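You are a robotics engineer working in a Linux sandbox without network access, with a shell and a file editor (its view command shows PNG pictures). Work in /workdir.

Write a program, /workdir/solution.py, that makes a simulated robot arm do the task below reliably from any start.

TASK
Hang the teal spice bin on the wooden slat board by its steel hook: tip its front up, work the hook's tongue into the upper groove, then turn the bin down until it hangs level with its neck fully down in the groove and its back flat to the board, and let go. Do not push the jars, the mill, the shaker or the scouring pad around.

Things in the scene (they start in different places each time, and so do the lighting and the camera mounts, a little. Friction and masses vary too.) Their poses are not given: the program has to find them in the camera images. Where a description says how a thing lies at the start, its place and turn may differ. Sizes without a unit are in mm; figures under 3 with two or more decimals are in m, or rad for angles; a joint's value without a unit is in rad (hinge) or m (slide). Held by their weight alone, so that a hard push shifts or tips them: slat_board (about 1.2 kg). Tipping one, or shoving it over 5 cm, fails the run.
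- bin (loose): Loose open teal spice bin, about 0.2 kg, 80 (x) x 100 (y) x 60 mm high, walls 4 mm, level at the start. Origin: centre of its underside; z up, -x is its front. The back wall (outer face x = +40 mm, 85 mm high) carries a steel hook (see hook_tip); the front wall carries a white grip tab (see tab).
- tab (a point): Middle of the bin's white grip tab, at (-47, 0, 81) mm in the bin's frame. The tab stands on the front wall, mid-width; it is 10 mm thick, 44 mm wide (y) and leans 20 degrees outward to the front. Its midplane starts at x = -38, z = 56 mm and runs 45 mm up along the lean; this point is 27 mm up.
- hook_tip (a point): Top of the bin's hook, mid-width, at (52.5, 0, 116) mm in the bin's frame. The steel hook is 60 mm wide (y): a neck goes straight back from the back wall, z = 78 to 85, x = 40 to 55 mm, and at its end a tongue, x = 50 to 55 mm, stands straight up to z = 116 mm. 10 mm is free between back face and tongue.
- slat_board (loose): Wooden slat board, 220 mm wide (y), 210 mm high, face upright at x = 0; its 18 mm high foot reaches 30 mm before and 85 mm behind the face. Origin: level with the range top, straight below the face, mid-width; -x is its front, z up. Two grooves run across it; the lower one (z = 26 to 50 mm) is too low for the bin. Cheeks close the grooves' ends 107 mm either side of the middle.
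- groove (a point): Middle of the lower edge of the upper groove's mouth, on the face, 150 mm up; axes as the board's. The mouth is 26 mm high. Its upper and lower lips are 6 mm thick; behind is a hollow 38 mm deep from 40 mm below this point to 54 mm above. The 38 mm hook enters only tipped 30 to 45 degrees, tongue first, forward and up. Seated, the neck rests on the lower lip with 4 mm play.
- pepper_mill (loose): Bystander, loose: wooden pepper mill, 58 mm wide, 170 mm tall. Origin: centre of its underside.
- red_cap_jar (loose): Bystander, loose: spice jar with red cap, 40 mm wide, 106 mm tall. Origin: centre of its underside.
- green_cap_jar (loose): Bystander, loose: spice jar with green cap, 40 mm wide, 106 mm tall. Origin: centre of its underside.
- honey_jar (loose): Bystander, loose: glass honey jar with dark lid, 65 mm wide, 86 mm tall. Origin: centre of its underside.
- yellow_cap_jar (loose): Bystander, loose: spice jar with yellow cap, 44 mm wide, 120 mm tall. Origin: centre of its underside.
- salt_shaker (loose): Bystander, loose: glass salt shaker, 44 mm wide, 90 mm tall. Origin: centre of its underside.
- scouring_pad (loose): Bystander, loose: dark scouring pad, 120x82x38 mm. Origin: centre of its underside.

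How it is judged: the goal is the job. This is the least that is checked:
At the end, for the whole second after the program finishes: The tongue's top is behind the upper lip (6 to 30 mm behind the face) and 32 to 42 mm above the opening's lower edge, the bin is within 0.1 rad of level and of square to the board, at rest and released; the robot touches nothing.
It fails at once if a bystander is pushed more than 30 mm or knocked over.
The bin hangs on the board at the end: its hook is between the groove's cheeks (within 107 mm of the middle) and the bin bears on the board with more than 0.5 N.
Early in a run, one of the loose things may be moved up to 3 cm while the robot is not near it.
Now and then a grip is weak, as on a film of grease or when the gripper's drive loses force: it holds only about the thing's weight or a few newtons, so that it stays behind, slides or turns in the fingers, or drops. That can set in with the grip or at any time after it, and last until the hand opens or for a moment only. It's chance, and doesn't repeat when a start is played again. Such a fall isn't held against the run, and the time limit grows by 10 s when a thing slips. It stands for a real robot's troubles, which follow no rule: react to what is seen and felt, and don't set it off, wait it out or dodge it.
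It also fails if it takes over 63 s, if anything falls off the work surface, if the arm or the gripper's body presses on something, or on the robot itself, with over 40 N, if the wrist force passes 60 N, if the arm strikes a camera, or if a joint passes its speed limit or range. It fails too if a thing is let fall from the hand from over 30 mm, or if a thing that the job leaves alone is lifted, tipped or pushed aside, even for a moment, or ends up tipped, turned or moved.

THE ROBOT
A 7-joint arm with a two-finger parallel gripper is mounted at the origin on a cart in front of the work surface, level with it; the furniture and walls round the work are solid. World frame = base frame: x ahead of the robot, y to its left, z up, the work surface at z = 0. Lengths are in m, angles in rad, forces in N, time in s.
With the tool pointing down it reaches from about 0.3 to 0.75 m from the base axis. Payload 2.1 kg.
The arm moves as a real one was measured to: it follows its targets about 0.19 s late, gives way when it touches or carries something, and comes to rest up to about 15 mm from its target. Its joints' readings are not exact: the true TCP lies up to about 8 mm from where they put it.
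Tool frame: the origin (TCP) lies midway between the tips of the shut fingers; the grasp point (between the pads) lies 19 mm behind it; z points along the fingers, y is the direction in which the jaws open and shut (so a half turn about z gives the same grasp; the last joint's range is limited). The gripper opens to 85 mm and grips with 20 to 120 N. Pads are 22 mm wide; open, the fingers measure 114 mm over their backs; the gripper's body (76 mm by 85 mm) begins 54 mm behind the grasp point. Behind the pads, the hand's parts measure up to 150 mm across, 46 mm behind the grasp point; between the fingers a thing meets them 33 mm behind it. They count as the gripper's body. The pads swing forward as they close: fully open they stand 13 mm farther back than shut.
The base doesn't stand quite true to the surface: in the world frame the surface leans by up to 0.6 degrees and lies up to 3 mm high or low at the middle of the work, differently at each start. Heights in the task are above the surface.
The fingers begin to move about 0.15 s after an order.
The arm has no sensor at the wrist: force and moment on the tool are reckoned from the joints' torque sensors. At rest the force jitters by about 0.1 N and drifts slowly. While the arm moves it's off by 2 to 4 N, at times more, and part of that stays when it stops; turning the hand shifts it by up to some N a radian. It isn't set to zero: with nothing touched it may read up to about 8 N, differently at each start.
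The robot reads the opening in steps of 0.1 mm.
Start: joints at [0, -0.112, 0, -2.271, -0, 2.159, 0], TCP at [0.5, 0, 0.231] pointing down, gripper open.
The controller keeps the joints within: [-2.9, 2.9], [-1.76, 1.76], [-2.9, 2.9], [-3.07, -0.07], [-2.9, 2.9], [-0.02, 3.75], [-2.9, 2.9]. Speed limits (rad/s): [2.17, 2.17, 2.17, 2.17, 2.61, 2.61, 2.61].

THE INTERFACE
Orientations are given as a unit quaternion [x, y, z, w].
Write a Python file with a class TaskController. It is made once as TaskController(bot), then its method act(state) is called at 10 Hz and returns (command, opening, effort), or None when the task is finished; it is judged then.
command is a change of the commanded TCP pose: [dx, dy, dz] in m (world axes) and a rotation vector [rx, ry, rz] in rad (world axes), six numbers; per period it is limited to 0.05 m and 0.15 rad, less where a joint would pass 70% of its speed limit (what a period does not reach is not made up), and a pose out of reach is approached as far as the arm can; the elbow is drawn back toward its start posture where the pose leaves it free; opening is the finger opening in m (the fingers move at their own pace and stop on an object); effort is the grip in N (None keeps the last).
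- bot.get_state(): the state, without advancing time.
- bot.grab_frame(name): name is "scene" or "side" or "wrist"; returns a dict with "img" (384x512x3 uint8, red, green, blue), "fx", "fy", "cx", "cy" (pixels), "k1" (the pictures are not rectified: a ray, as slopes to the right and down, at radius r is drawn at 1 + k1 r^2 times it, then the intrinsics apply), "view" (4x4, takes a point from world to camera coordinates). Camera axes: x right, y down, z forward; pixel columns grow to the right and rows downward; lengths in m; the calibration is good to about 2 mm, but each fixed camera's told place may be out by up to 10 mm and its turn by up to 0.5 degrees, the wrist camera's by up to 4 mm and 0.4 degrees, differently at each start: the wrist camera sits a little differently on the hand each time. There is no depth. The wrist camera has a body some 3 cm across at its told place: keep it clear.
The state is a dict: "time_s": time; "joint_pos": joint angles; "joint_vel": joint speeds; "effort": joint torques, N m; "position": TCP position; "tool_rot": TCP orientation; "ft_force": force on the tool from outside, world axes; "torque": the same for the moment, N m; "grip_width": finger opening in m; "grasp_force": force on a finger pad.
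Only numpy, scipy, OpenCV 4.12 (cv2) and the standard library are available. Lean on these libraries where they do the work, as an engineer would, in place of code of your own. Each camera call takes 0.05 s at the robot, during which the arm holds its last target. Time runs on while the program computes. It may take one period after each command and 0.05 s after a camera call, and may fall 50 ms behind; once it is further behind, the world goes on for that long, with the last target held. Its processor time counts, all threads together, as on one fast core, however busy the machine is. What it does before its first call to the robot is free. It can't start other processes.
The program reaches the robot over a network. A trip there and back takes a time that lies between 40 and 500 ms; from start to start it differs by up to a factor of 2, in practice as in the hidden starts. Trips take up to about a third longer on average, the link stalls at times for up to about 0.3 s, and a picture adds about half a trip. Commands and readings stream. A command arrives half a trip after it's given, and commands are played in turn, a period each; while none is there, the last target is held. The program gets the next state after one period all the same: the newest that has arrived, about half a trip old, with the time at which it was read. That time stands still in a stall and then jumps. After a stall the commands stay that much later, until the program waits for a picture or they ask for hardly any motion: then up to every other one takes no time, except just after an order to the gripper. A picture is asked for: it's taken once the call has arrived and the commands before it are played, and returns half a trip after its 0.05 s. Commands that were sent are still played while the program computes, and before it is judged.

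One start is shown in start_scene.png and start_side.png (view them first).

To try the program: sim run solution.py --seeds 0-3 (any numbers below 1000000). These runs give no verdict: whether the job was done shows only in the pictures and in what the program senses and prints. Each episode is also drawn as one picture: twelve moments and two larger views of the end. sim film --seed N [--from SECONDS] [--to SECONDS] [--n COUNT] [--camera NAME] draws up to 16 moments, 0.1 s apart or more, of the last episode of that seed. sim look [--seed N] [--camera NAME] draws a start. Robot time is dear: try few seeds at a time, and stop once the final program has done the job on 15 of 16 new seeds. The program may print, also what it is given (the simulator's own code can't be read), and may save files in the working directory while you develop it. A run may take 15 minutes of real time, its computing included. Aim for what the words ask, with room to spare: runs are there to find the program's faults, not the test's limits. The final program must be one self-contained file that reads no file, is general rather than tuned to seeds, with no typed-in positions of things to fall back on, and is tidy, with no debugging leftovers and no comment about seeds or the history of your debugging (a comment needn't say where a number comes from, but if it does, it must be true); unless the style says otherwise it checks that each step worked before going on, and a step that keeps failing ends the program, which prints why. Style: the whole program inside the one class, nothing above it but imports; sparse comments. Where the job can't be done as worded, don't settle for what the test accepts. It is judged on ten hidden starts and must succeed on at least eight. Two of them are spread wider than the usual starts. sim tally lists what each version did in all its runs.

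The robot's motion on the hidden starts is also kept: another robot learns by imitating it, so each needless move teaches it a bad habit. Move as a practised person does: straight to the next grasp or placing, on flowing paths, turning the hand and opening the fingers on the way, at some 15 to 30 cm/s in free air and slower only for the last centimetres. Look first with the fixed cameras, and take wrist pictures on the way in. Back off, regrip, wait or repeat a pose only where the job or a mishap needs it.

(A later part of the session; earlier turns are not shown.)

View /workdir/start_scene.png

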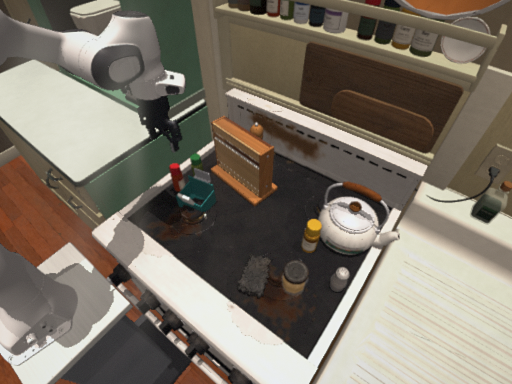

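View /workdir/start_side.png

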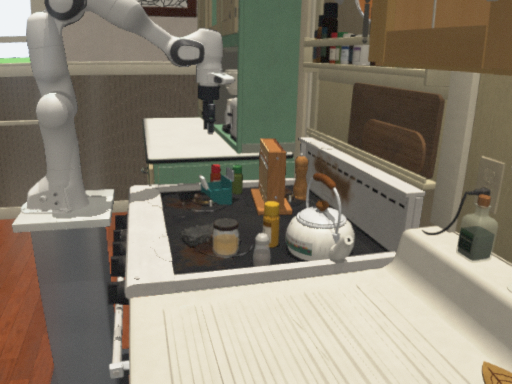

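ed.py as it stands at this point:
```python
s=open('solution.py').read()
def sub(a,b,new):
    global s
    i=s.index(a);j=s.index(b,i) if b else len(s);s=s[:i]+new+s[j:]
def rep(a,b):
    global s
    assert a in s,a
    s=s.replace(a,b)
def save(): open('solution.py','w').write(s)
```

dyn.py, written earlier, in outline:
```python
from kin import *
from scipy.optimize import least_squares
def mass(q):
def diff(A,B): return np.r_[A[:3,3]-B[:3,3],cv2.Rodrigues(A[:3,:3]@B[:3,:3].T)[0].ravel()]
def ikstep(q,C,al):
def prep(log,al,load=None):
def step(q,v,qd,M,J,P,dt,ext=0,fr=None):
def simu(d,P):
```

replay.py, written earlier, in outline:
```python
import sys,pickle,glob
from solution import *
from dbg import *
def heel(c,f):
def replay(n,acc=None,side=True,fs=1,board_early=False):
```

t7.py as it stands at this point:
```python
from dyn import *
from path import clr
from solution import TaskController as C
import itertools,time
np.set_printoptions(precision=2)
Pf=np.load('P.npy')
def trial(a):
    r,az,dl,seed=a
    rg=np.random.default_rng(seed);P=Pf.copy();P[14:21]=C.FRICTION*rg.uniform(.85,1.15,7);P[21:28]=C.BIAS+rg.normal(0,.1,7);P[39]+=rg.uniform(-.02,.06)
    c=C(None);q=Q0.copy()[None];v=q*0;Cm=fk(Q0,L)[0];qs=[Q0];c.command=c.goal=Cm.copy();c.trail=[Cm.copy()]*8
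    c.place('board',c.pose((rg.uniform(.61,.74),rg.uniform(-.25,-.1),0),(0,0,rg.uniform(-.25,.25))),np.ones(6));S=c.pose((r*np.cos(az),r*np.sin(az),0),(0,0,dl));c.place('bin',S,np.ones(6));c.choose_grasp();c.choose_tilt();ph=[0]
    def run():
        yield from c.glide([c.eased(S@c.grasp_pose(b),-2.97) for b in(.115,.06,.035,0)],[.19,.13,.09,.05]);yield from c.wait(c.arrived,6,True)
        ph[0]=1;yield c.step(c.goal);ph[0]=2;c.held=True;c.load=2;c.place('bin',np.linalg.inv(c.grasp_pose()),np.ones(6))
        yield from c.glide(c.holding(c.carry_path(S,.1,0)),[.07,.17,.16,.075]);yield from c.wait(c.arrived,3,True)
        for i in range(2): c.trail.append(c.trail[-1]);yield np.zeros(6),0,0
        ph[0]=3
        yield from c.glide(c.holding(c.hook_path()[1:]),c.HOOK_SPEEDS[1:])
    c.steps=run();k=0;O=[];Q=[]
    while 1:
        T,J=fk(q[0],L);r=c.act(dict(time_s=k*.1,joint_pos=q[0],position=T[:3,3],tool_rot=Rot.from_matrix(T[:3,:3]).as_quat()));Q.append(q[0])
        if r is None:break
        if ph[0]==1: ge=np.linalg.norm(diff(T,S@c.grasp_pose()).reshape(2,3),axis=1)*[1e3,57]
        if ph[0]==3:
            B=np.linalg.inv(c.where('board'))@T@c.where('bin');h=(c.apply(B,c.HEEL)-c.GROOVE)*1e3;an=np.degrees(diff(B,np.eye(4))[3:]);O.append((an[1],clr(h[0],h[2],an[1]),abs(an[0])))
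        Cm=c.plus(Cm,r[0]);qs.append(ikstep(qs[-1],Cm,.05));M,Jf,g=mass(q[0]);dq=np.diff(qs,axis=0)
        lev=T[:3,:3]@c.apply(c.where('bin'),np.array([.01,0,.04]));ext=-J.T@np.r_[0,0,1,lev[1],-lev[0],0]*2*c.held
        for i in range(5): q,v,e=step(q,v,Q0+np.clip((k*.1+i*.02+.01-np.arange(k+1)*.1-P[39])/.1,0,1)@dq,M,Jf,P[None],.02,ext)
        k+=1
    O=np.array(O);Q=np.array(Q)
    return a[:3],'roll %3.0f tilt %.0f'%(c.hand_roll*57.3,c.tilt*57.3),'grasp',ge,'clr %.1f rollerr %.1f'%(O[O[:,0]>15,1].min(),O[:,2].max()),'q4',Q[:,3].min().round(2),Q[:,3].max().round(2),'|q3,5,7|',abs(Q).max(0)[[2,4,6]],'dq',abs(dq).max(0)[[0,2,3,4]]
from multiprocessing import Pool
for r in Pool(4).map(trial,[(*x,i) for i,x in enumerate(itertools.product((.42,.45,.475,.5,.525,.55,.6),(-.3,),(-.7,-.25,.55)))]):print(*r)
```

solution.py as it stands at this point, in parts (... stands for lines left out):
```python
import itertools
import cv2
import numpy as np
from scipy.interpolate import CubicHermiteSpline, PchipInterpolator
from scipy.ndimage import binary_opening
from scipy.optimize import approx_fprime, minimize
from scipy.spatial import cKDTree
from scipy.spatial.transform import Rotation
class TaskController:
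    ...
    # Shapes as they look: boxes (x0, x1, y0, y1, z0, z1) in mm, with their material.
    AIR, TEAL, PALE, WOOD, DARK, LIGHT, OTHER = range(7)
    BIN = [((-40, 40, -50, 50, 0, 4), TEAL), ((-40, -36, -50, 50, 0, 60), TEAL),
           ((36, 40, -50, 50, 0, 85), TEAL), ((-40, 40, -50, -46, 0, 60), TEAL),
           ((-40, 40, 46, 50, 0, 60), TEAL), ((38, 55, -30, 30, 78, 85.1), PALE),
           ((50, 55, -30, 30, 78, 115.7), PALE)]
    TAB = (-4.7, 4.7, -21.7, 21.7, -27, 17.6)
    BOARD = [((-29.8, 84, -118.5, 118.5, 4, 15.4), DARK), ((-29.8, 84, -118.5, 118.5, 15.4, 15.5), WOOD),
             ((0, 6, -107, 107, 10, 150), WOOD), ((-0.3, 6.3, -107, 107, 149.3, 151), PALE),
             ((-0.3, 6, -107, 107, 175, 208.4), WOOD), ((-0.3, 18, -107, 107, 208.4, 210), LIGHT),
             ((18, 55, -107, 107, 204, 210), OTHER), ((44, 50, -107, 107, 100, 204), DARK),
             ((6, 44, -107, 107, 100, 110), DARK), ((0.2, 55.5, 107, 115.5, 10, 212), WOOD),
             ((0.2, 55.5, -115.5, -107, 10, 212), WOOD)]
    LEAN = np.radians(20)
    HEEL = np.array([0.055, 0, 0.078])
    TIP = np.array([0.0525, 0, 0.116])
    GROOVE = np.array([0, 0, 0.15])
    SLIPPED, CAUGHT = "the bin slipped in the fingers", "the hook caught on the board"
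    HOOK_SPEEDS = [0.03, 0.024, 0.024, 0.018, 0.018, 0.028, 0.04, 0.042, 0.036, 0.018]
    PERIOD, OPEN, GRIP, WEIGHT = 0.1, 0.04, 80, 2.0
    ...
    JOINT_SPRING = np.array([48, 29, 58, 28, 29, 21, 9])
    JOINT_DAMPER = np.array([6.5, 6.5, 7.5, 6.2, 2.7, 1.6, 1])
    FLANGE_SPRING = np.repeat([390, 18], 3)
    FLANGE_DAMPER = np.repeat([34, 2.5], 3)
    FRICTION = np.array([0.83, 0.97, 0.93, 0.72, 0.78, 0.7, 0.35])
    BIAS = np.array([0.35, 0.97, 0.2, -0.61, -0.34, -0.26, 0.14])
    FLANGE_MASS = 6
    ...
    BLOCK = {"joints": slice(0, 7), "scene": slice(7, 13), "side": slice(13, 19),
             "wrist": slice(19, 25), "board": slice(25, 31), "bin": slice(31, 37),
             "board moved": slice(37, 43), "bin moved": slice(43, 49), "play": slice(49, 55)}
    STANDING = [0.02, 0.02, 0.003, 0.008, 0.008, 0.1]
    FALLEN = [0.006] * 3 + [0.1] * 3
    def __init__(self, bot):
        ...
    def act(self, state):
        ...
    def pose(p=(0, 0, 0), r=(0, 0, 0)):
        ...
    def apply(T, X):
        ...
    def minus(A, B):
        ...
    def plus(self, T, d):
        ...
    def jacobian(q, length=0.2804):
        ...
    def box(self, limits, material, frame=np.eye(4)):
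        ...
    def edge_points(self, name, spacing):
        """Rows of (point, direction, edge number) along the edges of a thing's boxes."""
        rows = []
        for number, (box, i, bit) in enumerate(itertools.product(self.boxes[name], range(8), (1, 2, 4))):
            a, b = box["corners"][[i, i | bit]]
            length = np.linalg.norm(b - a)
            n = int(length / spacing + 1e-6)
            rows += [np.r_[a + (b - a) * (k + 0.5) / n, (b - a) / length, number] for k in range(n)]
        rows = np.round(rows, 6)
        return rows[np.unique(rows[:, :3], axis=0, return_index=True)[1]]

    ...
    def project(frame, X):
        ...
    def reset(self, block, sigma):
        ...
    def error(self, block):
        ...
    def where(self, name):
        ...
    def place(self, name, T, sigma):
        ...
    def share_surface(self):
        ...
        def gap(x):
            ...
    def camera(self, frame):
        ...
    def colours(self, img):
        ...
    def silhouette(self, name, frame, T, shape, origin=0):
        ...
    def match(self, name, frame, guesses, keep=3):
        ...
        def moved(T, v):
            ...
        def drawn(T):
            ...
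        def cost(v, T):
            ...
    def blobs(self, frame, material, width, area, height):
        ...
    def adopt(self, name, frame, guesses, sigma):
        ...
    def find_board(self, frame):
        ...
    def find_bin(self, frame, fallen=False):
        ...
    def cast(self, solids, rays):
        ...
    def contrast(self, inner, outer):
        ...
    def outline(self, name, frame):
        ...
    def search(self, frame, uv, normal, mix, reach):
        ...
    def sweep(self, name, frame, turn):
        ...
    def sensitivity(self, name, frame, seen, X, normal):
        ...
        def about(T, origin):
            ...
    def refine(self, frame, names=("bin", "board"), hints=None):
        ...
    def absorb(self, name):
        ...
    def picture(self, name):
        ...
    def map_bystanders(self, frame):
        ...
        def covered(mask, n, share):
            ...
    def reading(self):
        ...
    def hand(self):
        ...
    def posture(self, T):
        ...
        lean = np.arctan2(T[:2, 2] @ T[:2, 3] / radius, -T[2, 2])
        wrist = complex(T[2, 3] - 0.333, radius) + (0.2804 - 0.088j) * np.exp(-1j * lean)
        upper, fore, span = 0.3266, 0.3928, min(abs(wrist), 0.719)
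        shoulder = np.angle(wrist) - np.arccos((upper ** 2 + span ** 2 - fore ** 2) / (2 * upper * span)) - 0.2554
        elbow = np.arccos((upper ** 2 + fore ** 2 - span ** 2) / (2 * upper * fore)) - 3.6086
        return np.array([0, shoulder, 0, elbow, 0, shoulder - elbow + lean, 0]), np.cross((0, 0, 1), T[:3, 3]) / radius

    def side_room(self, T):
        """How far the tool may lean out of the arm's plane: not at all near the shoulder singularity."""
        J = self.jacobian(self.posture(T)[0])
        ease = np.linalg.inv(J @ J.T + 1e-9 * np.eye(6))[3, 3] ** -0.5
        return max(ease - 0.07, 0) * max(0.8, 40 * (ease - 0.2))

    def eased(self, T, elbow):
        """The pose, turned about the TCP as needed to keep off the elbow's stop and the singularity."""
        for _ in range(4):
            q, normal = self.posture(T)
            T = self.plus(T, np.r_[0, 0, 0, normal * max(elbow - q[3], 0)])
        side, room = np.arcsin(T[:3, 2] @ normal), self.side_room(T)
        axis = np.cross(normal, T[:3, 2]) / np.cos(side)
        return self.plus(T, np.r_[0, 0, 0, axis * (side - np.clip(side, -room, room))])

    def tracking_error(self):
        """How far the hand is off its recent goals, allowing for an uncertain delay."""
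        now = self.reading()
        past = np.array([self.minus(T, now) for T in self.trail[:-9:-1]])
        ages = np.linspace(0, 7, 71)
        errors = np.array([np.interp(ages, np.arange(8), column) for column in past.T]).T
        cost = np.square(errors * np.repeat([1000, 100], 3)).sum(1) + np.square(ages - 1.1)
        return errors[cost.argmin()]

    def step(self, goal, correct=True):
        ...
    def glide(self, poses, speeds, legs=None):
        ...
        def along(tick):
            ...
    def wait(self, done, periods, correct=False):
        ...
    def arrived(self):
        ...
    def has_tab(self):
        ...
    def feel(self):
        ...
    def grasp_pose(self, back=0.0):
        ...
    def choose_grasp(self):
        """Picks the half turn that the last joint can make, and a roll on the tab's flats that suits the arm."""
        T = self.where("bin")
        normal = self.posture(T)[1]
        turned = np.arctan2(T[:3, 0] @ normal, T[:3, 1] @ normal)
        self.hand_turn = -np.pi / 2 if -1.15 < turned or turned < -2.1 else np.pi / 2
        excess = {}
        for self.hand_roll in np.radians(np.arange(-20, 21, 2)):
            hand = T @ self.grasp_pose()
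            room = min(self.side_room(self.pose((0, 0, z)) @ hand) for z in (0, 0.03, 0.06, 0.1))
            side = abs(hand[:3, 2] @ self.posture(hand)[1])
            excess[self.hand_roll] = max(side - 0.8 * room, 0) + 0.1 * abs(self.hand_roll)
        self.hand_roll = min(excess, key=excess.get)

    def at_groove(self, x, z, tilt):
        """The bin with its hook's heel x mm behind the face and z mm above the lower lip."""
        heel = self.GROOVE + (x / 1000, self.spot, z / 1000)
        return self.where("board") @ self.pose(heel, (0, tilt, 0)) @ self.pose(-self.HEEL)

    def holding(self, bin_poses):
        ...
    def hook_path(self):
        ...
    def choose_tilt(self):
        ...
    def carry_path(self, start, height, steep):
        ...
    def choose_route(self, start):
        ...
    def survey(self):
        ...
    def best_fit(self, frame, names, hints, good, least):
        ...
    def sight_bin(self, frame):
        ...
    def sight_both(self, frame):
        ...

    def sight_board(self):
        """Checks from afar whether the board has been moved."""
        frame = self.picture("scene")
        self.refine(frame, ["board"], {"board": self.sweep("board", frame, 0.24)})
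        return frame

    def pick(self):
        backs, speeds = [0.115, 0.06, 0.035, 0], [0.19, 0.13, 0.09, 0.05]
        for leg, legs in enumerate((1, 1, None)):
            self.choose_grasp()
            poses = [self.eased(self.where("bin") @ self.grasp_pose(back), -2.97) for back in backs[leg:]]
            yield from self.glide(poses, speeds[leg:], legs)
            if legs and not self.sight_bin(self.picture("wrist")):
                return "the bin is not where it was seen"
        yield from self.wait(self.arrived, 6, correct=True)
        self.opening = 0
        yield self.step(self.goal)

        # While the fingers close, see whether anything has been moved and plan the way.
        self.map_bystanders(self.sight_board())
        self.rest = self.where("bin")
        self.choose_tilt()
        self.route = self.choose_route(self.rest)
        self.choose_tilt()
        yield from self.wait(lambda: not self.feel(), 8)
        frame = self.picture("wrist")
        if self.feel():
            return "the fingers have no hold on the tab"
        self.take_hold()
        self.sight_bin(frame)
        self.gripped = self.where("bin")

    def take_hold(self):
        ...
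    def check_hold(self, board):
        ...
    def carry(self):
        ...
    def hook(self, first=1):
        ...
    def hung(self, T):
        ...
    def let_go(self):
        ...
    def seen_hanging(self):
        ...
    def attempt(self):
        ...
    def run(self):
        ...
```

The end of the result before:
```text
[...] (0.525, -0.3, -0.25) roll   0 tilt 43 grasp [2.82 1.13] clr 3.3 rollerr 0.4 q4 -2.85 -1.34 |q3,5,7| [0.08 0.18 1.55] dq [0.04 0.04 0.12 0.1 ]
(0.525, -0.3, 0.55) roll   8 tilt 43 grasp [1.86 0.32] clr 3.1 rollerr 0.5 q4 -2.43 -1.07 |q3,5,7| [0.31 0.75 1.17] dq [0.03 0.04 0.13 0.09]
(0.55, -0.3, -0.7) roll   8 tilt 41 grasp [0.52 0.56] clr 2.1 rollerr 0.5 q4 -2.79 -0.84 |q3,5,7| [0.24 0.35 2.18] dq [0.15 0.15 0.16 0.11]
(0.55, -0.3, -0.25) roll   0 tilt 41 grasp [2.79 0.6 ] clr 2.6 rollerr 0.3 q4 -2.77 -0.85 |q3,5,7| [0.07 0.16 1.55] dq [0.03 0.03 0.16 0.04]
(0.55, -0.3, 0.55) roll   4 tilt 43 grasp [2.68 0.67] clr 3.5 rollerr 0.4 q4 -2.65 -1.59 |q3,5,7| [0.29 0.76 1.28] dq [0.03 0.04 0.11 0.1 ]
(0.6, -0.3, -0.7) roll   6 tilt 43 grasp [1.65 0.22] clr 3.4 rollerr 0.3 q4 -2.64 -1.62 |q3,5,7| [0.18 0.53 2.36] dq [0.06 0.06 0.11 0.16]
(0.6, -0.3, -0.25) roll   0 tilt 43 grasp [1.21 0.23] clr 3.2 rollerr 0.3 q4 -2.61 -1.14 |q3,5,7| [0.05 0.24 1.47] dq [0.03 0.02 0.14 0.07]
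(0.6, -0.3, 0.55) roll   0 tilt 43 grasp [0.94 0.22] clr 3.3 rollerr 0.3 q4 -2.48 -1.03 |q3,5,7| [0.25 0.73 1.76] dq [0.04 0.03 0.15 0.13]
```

```bash
cd /workdir; python3 - <<'E'
t=open('t7.py').read()
t=t.replace("        k+=1\n","        k+=1\n        if len(sys.argv)>1 and 14<k<60: print(k,ph,qs[-1],'room %.2f side %.2f'%(c.side_room(c.command),c.command[:3,2]@c.posture(c.command)[1]),c.miss[:3]*1e3,c.trim[:3]*1e3)\n").replace("import itertools,time","import itertools,sys")
t=t.replace("from multiprocessing","if len(sys.argv)>1: print(trial(eval(sys.argv[1])));sys.exit()\nfrom multiprocessing")
open('t7.py','w').write(t)
E
export OMP_NUM_THREADS=1; python3 t7.py "(.5,-.3,-.7,9)";python3 t7.py "(.5,-.3,.55,11)" | head -24
```

```text
15 [0] [-0.25 -0.49  0.07 -2.81  0.26  2.63  1.23] room 4.71 side 0.08 [-0.24  0.11 -0.07] [-0.05 -0.19  0.15]
16 [0] [-0.27 -0.51  0.1  -2.84  0.27  2.66  1.33] room 4.45 side 0.07 [-0.07 -0.4  -0.23] [-0.05 -0.2   0.15]
17 [0] [-0.3  -0.52  0.12 -2.87  0.28  2.7   1.43] room 4.18 side 0.06 [ 0.59 -1.08 -0.13] [-0.04 -0.23  0.14]
18 [0] [-0.32 -0.53  0.14 -2.89  0.29  2.73  1.52] room 3.89 side 0.05 [ 0.69 -2.23 -0.25] [-0.02 -0.29  0.14]
19 [0] [-0.35 -0.54  0.16 -2.91  0.3   2.76  1.6 ] room 3.59 side 0.04 [ 0.83 -2.86 -0.34] [ 0.01 -0.38  0.12]
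20 [0] [-0.37 -0.54  0.18 -2.93  0.3   2.79  1.67] room 3.26 side 0.03 [ 1.   -3.06 -0.41] [ 0.05 -0.5   0.11]
21 [0] [-0.38 -0.53  0.19 -2.94  0.3   2.82  1.72] room 2.91 side 0.02 [ 1.16 -3.   -0.45] [ 0.1  -0.64  0.09]
22 [0] [-0.4  -0.49  0.2  -2.94  0.3   2.85  1.77] room 2.17 side 0.01 [ 1.27 -2.81 -0.46] [ 0.17 -0.8   0.06]
23 [0] [-0.4  -0.47  0.2  -2.95  0.3   2.88  1.79] room 1.80 side 0.01 [ 1.33 -2.52 -0.47] [ 0.27 -0.99  0.03]
24 [0] [-0.4  -0.45  0.19 -2.95  0.29  2.9   1.79] room 1.46 side 0.01 [ 1.34 -2.15 -0.46] [ 0.4  -1.19 -0.02]
25 [0] [-0.37 -0.42  0.14 -2.94  0.29  2.92  1.75] room 1.14 side 0.02 [ 1.25 -2.13 -1.11] [ 0.54 -1.43 -0.14]
26 [0] [-0.33 -0.33  0.12 -2.91  0.3   2.97  1.72] room 0.37 side 0.03 [ 1.68 -1.17 -1.25] [ 0.67 -1.52 -0.24]
27 [0] [-0.3  -0.22  0.09 -2.88  0.32  3.05  1.7 ] room 0.08 side 0.03 [ 1.59 -0.71 -1.53] [ 0.75 -1.56 -0.31]
28 [0] [-0.25 -0.14  0.06 -2.86  0.36  3.11  1.68] room 0.03 side 0.03 [ 1.33 -0.25 -0.61] [ 0.8  -1.57 -0.33]
29 [0] [-0.32 -0.11  0.12 -2.86  0.28  3.15  1.75] room 0.01 side 0.01 [1.03 1.04 0.24] [ 0.85 -1.51 -0.32]
30 [0] [-0.38 -0.09  0.17 -2.86  0.22  3.17  1.81] room 0.00 side -0.00 [ 1.2   0.3  -0.13] [ 0.95 -1.49 -0.33]
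31 [0] [-0.38 -0.06  0.17 -2.85  0.21  3.19  1.81] room 0.00 side -0.00 [ 0.77 -2.01 -0.33] [ 1.01 -1.66 -0.36]
32 [0] [-0.38 -0.03  0.16 -2.85  0.21  3.22  1.81] room 0.00 side -0.00 [-0.52 -3.63  0.57] [ 0.96 -2.03 -0.3 ]
33 [0] [-0.28  0.    0.09 -2.83  0.31  3.24  1.72] room 0.00 side -0.00 [-0.42 -3.05 -0.2 ] [ 0.92 -2.34 -0.32]
34 [0] [-0.19  0.05  0.1  -2.77  0.81  3.24  1.31] room 0.00 side -0.00 [-0.13 -1.59  0.05] [ 0.91 -2.51 -0.32]
35 [0] [-0.32  0.08  0.25 -2.73  0.97  3.26  1.17] room 0.00 side -0.00 [0.66 0.7  0.06] [ 0.97 -2.43 -0.31]
36 [0] [-0.43  0.11  0.37 -2.71  1.06  3.28  1.09] room 0.00 side -0.00 [0.8  2.22 0.25] [ 1.06 -2.18 -0.29]
37 [0] [-0.5   0.13  0.45 -2.7   1.08  3.29  1.06] room 0.00 side -0.00 [ 1.31  4.22 -0.35] [ 1.22 -1.69 -0.33]
38 [0] [-0.53  0.13  0.48 -2.7   1.07  3.3   1.06] room 0.00 side -0.00 [2.04 5.05 0.32] [ 1.5  -1.15 -0.28]
39 [0] [-0.49  0.12  0.44 -2.71  1.05  3.29  1.1 ] room 0.00 side -0.00 [ 0.67  0.94 -0.3 ] [ 1.6  -1.01 -0.33]
40 [0] [-0.35  0.09  0.29 -2.74  0.97  3.26  1.18] room 0.00 side -0.00 [-1.24 -2.91 -0.65] [ 1.42 -1.45 -0.43]
41 [0] [-0.37  0.09  0.31 -2.74  0.97  3.27  1.17] room 0.00 side -0.00 [-2.11 -3.61 -1.06] [ 1.1  -1.99 -0.59]
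42 [0] [-0.44  0.09  0.37 -2.74  1.01  3.27  1.14] room 0.00 side -0.00 [-2.4  -2.19 -0.19] [ 0.74 -2.32 -0.62]
43 [1] [-0.43  0.08  0.37 -2.74  0.99  3.27  1.16] room 0.00 side -0.00 [-1.38  1.8   1.25] [ 0.53 -2.05 -0.43]
44 [2] [-0.19  0.02  0.09 -2.8   0.69  3.24  1.43] room 0.00 side -0.00 [-0.81  5.7   1.54] [ 0.42 -1.48 -0.21]
45 [2] [-0.3  -0.04  0.07 -2.85  0.14  3.22  1.87] room 0.00 side -0.00 [0.11 3.62 2.51] [ 0.43 -1.08  0.07]
46 [2] [-0.33 -0.08  0.09 -2.86  0.13  3.19  1.88] room 0.00 side -0.00 [0.98 1.6  3.31] [ 0.52 -0.93  0.37]
47 [2] [-0.35 -0.11  0.12 -2.86  0.1   3.16  1.9 ] room 0.01 side -0.00 [-0.22  3.71  2.67] [ 0.5  -0.61  0.6 ]
48 [2] [-0.32 -0.13  0.07 -2.84  0.11  3.12  1.85] room 0.03 side 0.00 [-7.    9.74  0.02] [ 0.3  -0.41  0.6 ]
49 [2] [-0.23 -0.15 -0.03 -2.79  0.16  3.05  1.72] room 0.06 side 0.03 [-11.76   4.65   0.51] [ 0.19 -0.31  0.61]
50 [2] [-0.18 -0.15 -0.09 -2.73  0.19  2.97  1.6 ] room 0.09 side 0.05 [-8.08 -1.88  0.23] [ 0.11 -0.35  0.62]
51 [2] [-0.15 -0.14 -0.12 -2.7   0.23  2.94  1.52] room 0.10 side 0.06 [-4.17 -4.48 -0.41] [-0.01 -0.46  0.61]
52 [2] [-0.13 -0.12 -0.16 -2.67  0.27  2.92  1.42] room 0.10 side 0.08 [-0.99 -2.61 -0.31] [-0.04 -0.54  0.6 ]
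53 [2] [-0.1  -0.11 -0.2  -2.63  0.33  2.89  1.31] room 0.11 side 0.10 [ 0.9   1.   -1.31] [-0.02 -0.52  0.57]
54 [2] [-0.09 -0.08 -0.23 -2.6   0.39  2.86  1.19] room 0.12 side 0.13 [ 1.27 -0.26 -1.23] [ 0.01 -0.52  0.54]
55 [2] [-0.08 -0.06 -0.25 -2.55  0.45  2.81  1.08] room 0.19 side 0.15 [-0.07 -2.96 -3.99] [ 0.01 -0.58  0.46]
56 [2] [-0.08 -0.03 -0.26 -2.5   0.5   2.76  0.96] room 0.33 side 0.18 [-1.81 -3.43 -6.03] [-0.04 -0.67  0.36]
57 [2] [-0.09  0.   -0.27 -2.44  0.54  2.71  0.85] room 0.53 side 0.21 [-1.02 -4.2  -5.89] [-0.08 -0.83  0.2 ]
58 [2] [-0.11  0.05 -0.28 -2.38  0.57  2.64  0.75] room 0.84 side 0.23 [-1.16 -2.61 -4.7 ] [-0.17 -1.04 -0.13]
59 [2] [-0.14  0.12 -0.28 -2.26  0.57  2.53  0.66] room 1.72 side 0.26 [-0.63 -2.15 -3.17] [-0.25 -1.29 -0.49]
((0.5, -0.3, -0.7), 'roll  10 tilt 41', 'grasp', array([2.59, 0.41]), 'clr 2.6 rollerr 0.7', 'q4', np.float64(-2.95), np.float64(-0.78), '|q3,5,7|', array([0.42, 1.02, 1.88]), 'dq', array([0.24, 0.28, 0.16, 0.56]))
15 [0] [-0.26  0.01 -0.27 -2.51  0.63  2.47 -0.05] room 1.53 side 0.36 [ 2.04 -2.21 -0.24] [ 1.05 -0.24 -0.63]
16 [0] [-0.26  0.02 -0.26 -2.51  0.66  2.49 -0.07] room 1.24 side 0.36 [ 0.09 -3.05 -1.79] [ 1.05 -0.41 -0.73]
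17 [0] [-0.26  0.04 -0.25 -2.51  0.68  2.5  -0.09] room 1.06 side 0.35 [-1.3  -3.82 -2.29] [ 0.95 -0.71 -0.9 ]
18 [0] [-0.27  0.06 -0.24 -2.51  0.7   2.52 -0.1 ] room 0.86 side 0.35 [-1.38 -3.39 -2.28] [ 0.83 -1.01 -1.11]
19 [0] [-0.27  0.07 -0.23 -2.51  0.72  2.53 -0.11] room 0.73 side 0.35 [-1.26 -2.22 -1.15] [ 0.7  -1.23 -1.22]
20 [0] [-0.27  0.09 -0.21 -2.5   0.73  2.54 -0.12] room 0.61 side 0.35 [-0.55 -0.71 -0.48] [ 0.65 -1.3  -1.27]
21 [0] [-0.28  0.11 -0.2  -2.49  0.76  2.55 -0.14] room 0.50 side 0.35 [-0.21 -0.17 -0.37] [ 0.62 -1.32 -1.31]
22 [0] [-0.28  0.13 -0.19 -2.49  0.77  2.56 -0.15] room 0.41 side 0.35 [-0.36 -0.51 -0.24] [ 0.59 -1.37 -1.33]
23 [0] [-0.29  0.14 -0.18 -2.49  0.78  2.59 -0.14] room 0.34 side 0.34 [-0.54 -1.19 -0.36] [ 0.53 -1.51 -1.37]
24 [0] [-0.27  0.14 -0.17 -2.5   0.73  2.64 -0.09] room 0.30 side 0.29 [-0.48 -1.69 -0.69] [ 0.47 -1.71 -1.46]
25 [0] [-0.27  0.14 -0.16 -2.51  0.71  2.66 -0.06] room 0.28 side 0.27 [-0.71 -1.61 -0.53] [ 0.37 -1.93 -1.53]
26 [0] [-0.32  0.15 -0.15 -2.48  0.8   2.55 -0.17] room 0.38 side 0.37 [-0.96  0.03 -0.25] [ 0.23 -1.93 -1.57]
27 [0] [-0.33  0.13 -0.15 -2.49  0.79  2.54 -0.17] room 0.40 side 0.38 [-2.69  2.71  0.3 ] [-0.18 -1.52 -1.52]
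28 [0] [-0.34  0.13 -0.14 -2.5   0.79  2.54 -0.17] room 0.40 side 0.38 [-4.47  2.53  1.59] [-0.78 -1.14 -1.28]
29 [0] [-0.35  0.12 -0.14 -2.5   0.79  2.53 -0.18] room 0.40 side 0.38 [-3.55 -0.2   2.79] [-1.31 -1.17 -0.86]
30 [0] [-0.35  0.12 -0.13 -2.5   0.79  2.54 -0.17] room 0.39 side 0.38 [-0.68  1.53  2.73] [-1.41 -0.94 -0.46]
31 [0] [-0.35  0.11 -0.12 -2.51  0.78  2.55 -0.15] room 0.38 side 0.37 [1.99 4.81 2.66] [-1.11 -0.34 -0.06]
32 [0] [-0.35  0.11 -0.12 -2.51  0.78  2.55 -0.14] room 0.40 side 0.37 [3.52 6.67 2.7 ] [-0.58  0.26  0.35]
33 [1] [-0.36  0.11 -0.11 -2.51  0.77  2.55 -0.13] room 0.41 side 0.37 [3.52 6.67 2.57] [-0.06  0.86  0.73]
34 [2] [-0.36  0.08 -0.11 -2.51  0.75  2.53 -0.11] room 0.60 side 0.37 [2.3  4.2  2.17] [0.27 1.43 1.04]
35 [2] [-0.37  0.05 -0.11 -2.52  0.72  2.51 -0.08] room 0.80 side 0.37 [1.07 1.   2.19] [0.39 1.54 1.29]
36 [2] [-0.37  0.02 -0.11 -2.52  0.69  2.49 -0.06] room 1.04 side 0.37 [ 0.2  -1.25  2.15] [0.41 1.42 1.48]
37 [2] [-0.38  0.   -0.11 -2.52  0.67  2.48 -0.04] room 1.29 side 0.37 [-0.93 -1.48  0.6 ] [0.33 1.3  1.53]
38 [2] [-0.38 -0.03 -0.11 -2.51  0.64  2.46  0.04] room 1.64 side 0.37 [-1.92 -0.59  0.16] [0.22 1.26 1.54]
```

```bash
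cd /workdir; python3 - <<'E'
from ed import *
sub("    def side_room(","    def tracking_error(",'''    def eased(self, T, elbow):
        """The pose, stood up about the TCP as far as it takes to keep the elbow off its stop."""
        for _ in range(4):
            q, normal = self.posture(T)
            T = self.plus(T, np.r_[0, 0, 0, normal * max(elbow - q[3], 0)])
        return T

''')
save()
E
cat > t8.py <<'E'
from dyn import *
from solution import TaskController as C
import itertools
np.set_printoptions(precision=0)
def tr(a):
    r,dl=a;out=[];sd=[]
    for ro in range(-24,25,6):
        c=C(None);c.hand_roll=np.radians(ro);az=-.3;S=c.pose((r*np.cos(az),r*np.sin(az),0),(0,0,dl+az));c.place('board',c.pose((.68,-.18,0)),np.ones(6));c.tilt=.75
        W=[fk(Q0,L)[0]]+[c.eased(S@c.grasp_pose(b),-2.97) for b in(.115,.06,.035,0,0)]+[T@c.grasp_pose() for T in c.carry_path(S,.1,0)];q=Q0;s=9;m=0
        for k,(A,B,n) in enumerate(zip(W,W[1:],(20,4,3,7,5,3,5,8,13))):
            for i in range(n):
                q2=ikstep(q,c.eased(c.plus(A,c.minus(B,A)*(i+1)/n),-3),.05);m=max(m,abs(q2-q)[[0,2,4]].max());q=q2;s=min(s,np.linalg.svd(fk(q,L)[1])[1][-1])
        out.append('%3.0f/%2.0f'%(s*1e3,m*100))
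    return a,*out
from multiprocessing import Pool
for r in Pool(4).map(tr,list(itertools.product((.44,.47,.5,.53,.56,.59),(-.4,-.15,0,.2,.45,.8)))):print('%-14s'%str(r[0]),*r[1:],sep='  ')
E
OMP_NUM_THREADS=1 python3 t8.py
```

```text
(0.44, -0.4)    121/11   95/ 8   59/ 8   28/14   22/22   17/20   11/26   31/20   55/13
(0.44, -0.15)    73/11   51/ 9   33/12   21/17   19/16   19/16   34/16   58/10   83/ 9
(0.44, 0)        69/11   49/11   28/13   18/18   43/ 9   25/16   46/12   71/ 9   97/ 7
(0.44, 0.2)      60/11   37/14   18/18   25/10   18/16   39/12   63/ 9   88/ 8  116/ 7
(0.44, 0.45)     32/17   14/36   19/15   12/29   33/17   60/10   94/ 9  121/ 8  116/ 7
(0.44, 0.8)      22/17   14/31   18/25   36/14   73/10  111/10  126/ 9  121/ 8  116/ 7
(0.47, -0.4)    124/11  112/ 9   83/ 8   48/10   11/38   11/47   12/45   29/25   55/18
(0.47, -0.15)    97/11   66/ 9   37/12   20/25   12/47    8/64   30/20   57/14   83/11
(0.47, 0)        59/10   33/13   29/18   19/28   10/19   23/22   47/13   73/10  100/ 8
(0.47, 0.2)      47/12   31/15   25/21    5/71   17/31   45/12   75/ 9  105/ 8  116/ 7
(0.47, 0.45)     27/19   26/19   10/31    8/61   45/12   78/10  112/ 9  121/ 8  116/ 7
(0.47, 0.8)      30/26   10/49   20/28   53/11   92/10  131/10  126/ 9  121/ 8  116/ 7
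(0.5, -0.4)     126/11  115/ 9  109/ 8   72/ 9   38/16   12/38   15/25   29/20   52/22
(0.5, -0.15)    120/11   92/ 9   62/10   37/15   20/24   25/20   43/15   66/12   90/10
(0.5, 0)         86/11   60/11   38/13   23/23   15/12   39/14   63/11   89/ 9  116/ 7
(0.5, 0.2)       32/15   34/16   19/27   12/38   34/15   62/10   91/ 9  121/ 8  116/ 7
(0.5, 0.45)      25/26   27/21    6/63   28/21   61/10   95/10  126/ 9  121/ 8  116/ 7
(0.5, 0.8)        8/968    9/97   30/22   71/ 9  110/10  131/10  126/10  121/ 8  116/ 7
(0.53, -0.4)    128/11  117/ 9  125/ 9   97/ 8   61/13   32/27   29/15   43/16   63/13
(0.53, -0.15)   123/11  111/ 9   87/ 9   59/11   39/19   38/10   58/11   81/10  106/ 9
(0.53, 0)       115/11   86/10   62/12   43/15   41/10   53/10   78/ 9  105/ 8  116/ 7
(0.53, 0.2)      66/13   47/16   35/15   31/15   48/10   77/10  107/ 9  121/ 8  116/ 7
(0.53, 0.45)     34/22   20/27   17/23   44/14   77/10  111/10  126/ 9  121/ 8  116/ 7
(0.53, 0.8)      16/198   12/49   48/17   88/ 8  128/10  131/10  126/10  121/ 8  116/ 7
(0.56, -0.4)    129/11  119/ 9  128/ 8  118/ 9   84/10   53/17   42/10   56/13   76/11
(0.56, -0.15)   126/11  115/ 9  111/ 7   82/ 9   60/12   57/10   69/ 9   95/ 8  116/ 7
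(0.56, 0)       123/11  112/ 9   86/ 9   64/11   66/10   65/10   90/ 9  118/ 8  116/ 7
(0.56, 0.2)      94/11   73/12   57/13   54/ 7   65/10   89/10  120/ 9  121/ 8  116/ 7
(0.56, 0.45)     36/21   34/25   36/10   60/ 8   91/10  127/10  126/10  121/ 8  116/ 7
(0.56, 0.8)       7/75   20/42   64/13  102/ 6  137/10  131/10  126/10  121/ 8  116/ 7
(0.59, -0.4)    131/12  121/ 9  130/ 8  135/ 9  101/10   78/11   61/10   64/10   88/10
(0.59, -0.15)   128/11  118/ 9  125/ 6   98/ 7   85/10   81/11   79/10  103/ 8  116/ 7
(0.59, 0)       126/11  116/ 9  101/ 7   82/ 7   92/10   83/10  101/10  121/ 8  116/ 7
(0.59, 0.2)     119/11   96/ 9   73/ 9   80/ 6   88/10  104/10  126/10  121/ 8  116/ 7
(0.59, 0.45)     64/13   54/14   60/ 5   82/ 6  108/10  131/10  126/10  121/ 8  116/ 7
(0.59, 0.8)       6/104   38/23   76/10  118/ 6  137/10  131/10  126/10  121/ 9  116/ 7
```

```bash
cd /workdir; python3 - <<'E'
from ed import *
sub("        excess = {}","    def at_groove",'''
        # Near the base the arm is singular with its shoulder upright and the tool in its plane.
        costs = {}
        for self.hand_roll in np.radians(np.arange(-18, 19, 2)):
            hand = T @ self.grasp_pose()
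            q, normal = self.posture(hand)
            margin = np.hypot(max(q[1], 0), hand[:3, 2] @ normal)
            costs[self.hand_roll] = max(0.31 - margin, 0) + 0.2 * abs(self.hand_roll)
        self.hand_roll = min(costs, key=costs.get)

''')
rep("""            self.choose_grasp()
            poses""","            poses")
rep("    def pick(self):\n","    def pick(self):\n        self.choose_grasp()\n")
rep("np.unique(rows[:, :3], axis","np.unique(rows[:, :3].round(3), axis")
rep("4, 15.4), DARK), ((-29.8, 84, -118.5, 118.5, 15.4, 15.5)","3, 15.1), DARK), ((-29.8, 84, -118.5, 118.5, 15.1, 15.2)")
save()
E
export OMP_NUM_THREADS=1; python3 t7.py; cat > t9.py <<'E'
from replay import *
C=TaskController;o=C.contrast
for nm,f in(('both',o),('top',lambda s,a,b:(0,0,0) if (a,b)==(4,0) else o(s,a,b))):
  C.contrast=f
  for sd in(0,1):
    print(nm,sd)
    for n in sorted(glob.glob('d/r*.pk')):
        if sd and '56021' not in n: continue
        acc={};r=replay(n,acc,side=sd)
        if r: print(n,*r[:4],{k[1]:np.nanmedian(v).round(1).item() for k,v in acc.items() if k[1].startswith('-29.8 *') and k[2]=='wrist'})
I=[]
for n in sorted(glob.glob('d/r*.pk')):
    F=pickle.load(open(n,'rb'))[1];H=[f for f in F if f['name']=='wrist' and f['snap'][2]]
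    if len(H)>3: I+=[cv2.resize(H[-3]['img'][30:150,290:410,::-1],None,fx=4,fy=4,interpolation=0),cv2.resize(H[-2]['img'][30:150,392:512,::-1],None,fx=4,fy=4,interpolation=0)]
sheet(I,4)
E
python3 t9.py
```

View /workdir/t.png

```text
(0.42, -0.3, -0.7) roll -12 tilt 43 grasp [2.34 0.78] clr 3.3 rollerr 0.5 q4 -2.93 -1.64 |q3,5,7| [0.88 0.87 2.97] dq [0.08 0.08 0.11 0.08]
(0.42, -0.3, -0.25) roll  18 tilt 43 grasp [0.6  7.19] clr 3.0 rollerr 0.8 q4 -2.93 -0.99 |q3,5,7| [0.31 0.97 1.24] dq [0.05 0.03 0.13 0.11]
(0.42, -0.3, 0.55) roll   4 tilt 43 grasp [2.78 0.51] clr 3.6 rollerr 0.4 q4 -2.83 -1.22 |q3,5,7| [0.38 0.82 1.32] dq [0.04 0.04 0.13 0.08]
(0.45, -0.3, -0.7) roll -12 tilt 43 grasp [3.51 0.64] clr 3.2 rollerr 0.7 q4 -2.85 -0.89 |q3,5,7| [0.73 1.   3.04] dq [0.08 0.05 0.14 0.11]
(0.45, -0.3, -0.25) roll  18 tilt 43 grasp [2.36 0.8 ] clr 2.6 rollerr 0.4 q4 -2.92 -1.27 |q3,5,7| [0.34 1.31 1.14] dq [0.07 0.03 0.13 0.09]
(0.45, -0.3, 0.55) roll   4 tilt 42 grasp [1.96 0.29] clr 2.6 rollerr 0.4 q4 -2.74 -0.82 |q3,5,7| [0.34 0.84 1.3 ] dq [0.04 0.04 0.16 0.08]
(0.475, -0.3, -0.7) roll -12 tilt 43 grasp [2.21 0.47] clr 3.0 rollerr 0.8 q4 -2.78 -0.87 |q3,5,7| [0.6  1.03 3.03] dq [0.07 0.05 0.15 0.11]
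(0.475, -0.3, -0.25) roll  18 tilt 43 grasp [2.42 0.41] clr 2.8 rollerr 0.6 q4 -2.88 -1.15 |q3,5,7| [0.36 1.29 1.22] dq [0.08 0.03 0.12 0.11]
(0.475, -0.3, 0.55) roll   4 tilt 43 grasp [2.65 0.44] clr 3.2 rollerr 0.4 q4 -2.66 -1.22 |q3,5,7| [0.34 0.83 1.21] dq [0.04 0.04 0.12 0.09]
(0.5, -0.3, -0.7) roll -12 tilt 43 grasp [6.7  0.57] clr 3.8 rollerr 0.6 q4 -2.69 -1.14 |q3,5,7| [0.51 1.02 3.02] dq [0.04 0.04 0.13 0.18]
(0.5, -0.3, -0.25) roll  18 tilt 33 grasp [1.37 0.46] clr 0.3 rollerr 0.6 q4 -2.8 -0.81 |q3,5,7| [0.3  1.26 1.06] dq [0.06 0.02 0.14 0.1 ]
(0.5, -0.3, 0.55) roll   4 tilt 43 grasp [1.82 0.29] clr 3.4 rollerr 0.4 q4 -2.58 -0.97 |q3,5,7| [0.32 0.82 1.35] dq [0.03 0.04 0.14 0.07]
(0.525, -0.3, -0.7) roll -10 tilt 43 grasp [1.45 0.28] clr 2.7 rollerr 0.5 q4 -2.65 -1.47 |q3,5,7| [0.45 1.   2.98] dq [0.06 0.07 0.14 0.18]
(0.525, -0.3, -0.25) roll  16 tilt 43 grasp [2.13 0.45] clr 3.2 rollerr 0.4 q4 -2.74 -1.32 |q3,5,7| [0.25 1.22 1.43] dq [0.04 0.02 0.13 0.12]
(0.525, -0.3, 0.55) roll   2 tilt 43 grasp [1.6  0.26] clr 3.6 rollerr 0.5 q4 -2.54 -1.17 |q3,5,7| [0.31 0.83 1.19] dq [0.03 0.04 0.12 0.09]
(0.55, -0.3, -0.7) roll  -8 tilt 43 grasp [1.   0.17] clr 2.1 rollerr 0.5 q4 -2.59 -0.8 |q3,5,7| [0.35 0.95 2.92] dq [0.05 0.03 0.15 0.12]
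(0.55, -0.3, -0.25) roll  16 tilt 41 grasp [2.46 0.5 ] clr 2.8 rollerr 0.6 q4 -2.67 -0.83 |q3,5,7| [0.22 1.16 1.51] dq [0.03 0.02 0.15 0.09]
(0.55, -0.3, 0.55) roll   0 tilt 43 grasp [1.75 0.33] clr 3.6 rollerr 0.4 q4 -2.68 -1.62 |q3,5,7| [0.28 0.82 1.31] dq [0.03 0.05 0.11 0.09]
(0.6, -0.3, -0.7) roll  -2 tilt 43 grasp [2.18 0.16] clr 3.6 rollerr 0.4 q4 -2.72 -1.68 |q3,5,7| [0.25 0.78 2.72] dq [0.05 0.06 0.11 0.15]
(0.6, -0.3, -0.25) roll  10 tilt 43 grasp [2.02 0.21] clr 2.8 rollerr 0.3 q4 -2.56 -1.03 |q3,5,7| [0.14 0.91 1.31] dq [0.02 0.03 0.14 0.09]
(0.6, -0.3, 0.55) roll   0 tilt 43 grasp [0.94 0.22] clr 3.3 rollerr 0.3 q4 -2.48 -1.03 |q3,5,7| [0.25 0.73 1.76] dq [0.04 0.03 0.15 0.13]
both 0
d/r55703.pk [-38.9 -23.2  43.8] [13.7 -0.2 -0. ] [13.7 -0.3 -0. ] [11.8 -0.1 -2.5] {'-29.8 * 3.0': -0.6, '-29.8 * 15.1': 0.2}
d/r56021.pk [-34.7 -21.   43.2] [12.4  0.4 -0.9] [11.7  0.7 -1. ] [12.6 -0.7 -2.2] {'-29.8 * 3.0': -0.1, '-29.8 * 15.1': 0.5}
d/r56821.pk [-41.6 -22.9  43.3] [12.7 -1.2 -0.2] [12.4 -0.5 -0.3] [12.7 -0.8 -2.5] {'-29.8 * 3.0': -0.5, '-29.8 * 15.1': 1.1}
d/r56902.pk [-36.8 -23.8  44.1] [14.5 -0.1  0.1] [13.6  0.6 -0. ] [11.6  0.8 -2.9] {'-29.8 * 3.0': -0.4, '-29.8 * 15.1': 0.4}
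both 1
d/r56021.pk [-34.1 -21.6  43.2] [12.9  0.1 -0.8] [12.3  0.2 -0.9] [12.8 -0.9 -2.2] {'-29.8 * 3.0': -0.2, '-29.8 * 15.1': 0.5}
top 0
d/r55703.pk [-38.5 -23.5  43.8] [14.2 -0.5 -0.1] [13.9 -0.4 -0.1] [11.9 -0.1 -2.7] {'-29.8 * 15.1': -0.2}
d/r56021.pk [-29.9 -24.4  42.8] [17.1 -2.6 -1.2] [15.4 -1.8 -1.4] [14.2 -2.3 -2.5] {'-29.8 * 15.1': 1.1}
d/r56821.pk [-41.5 -23.1  43.3] [12.8 -1.3 -0.3] [12.4 -0.5 -0.4] [12.8 -0.8 -2.7] {'-29.8 * 15.1': 0.5}
d/r56902.pk [-36.8 -23.8  44.1] [14.5 -0.1  0.1] [13.6  0.6 -0. ] [11.5  0.9 -3. ] {'-29.8 * 15.1': 0.2}
top 1
d/r56021.pk [-31.4 -24.1  42.9] [16.3 -2.3 -1.2] [15.3 -1.9 -1.3] [14.3 -2.5 -2.4] {'-29.8 * 15.1': 1.1}
```

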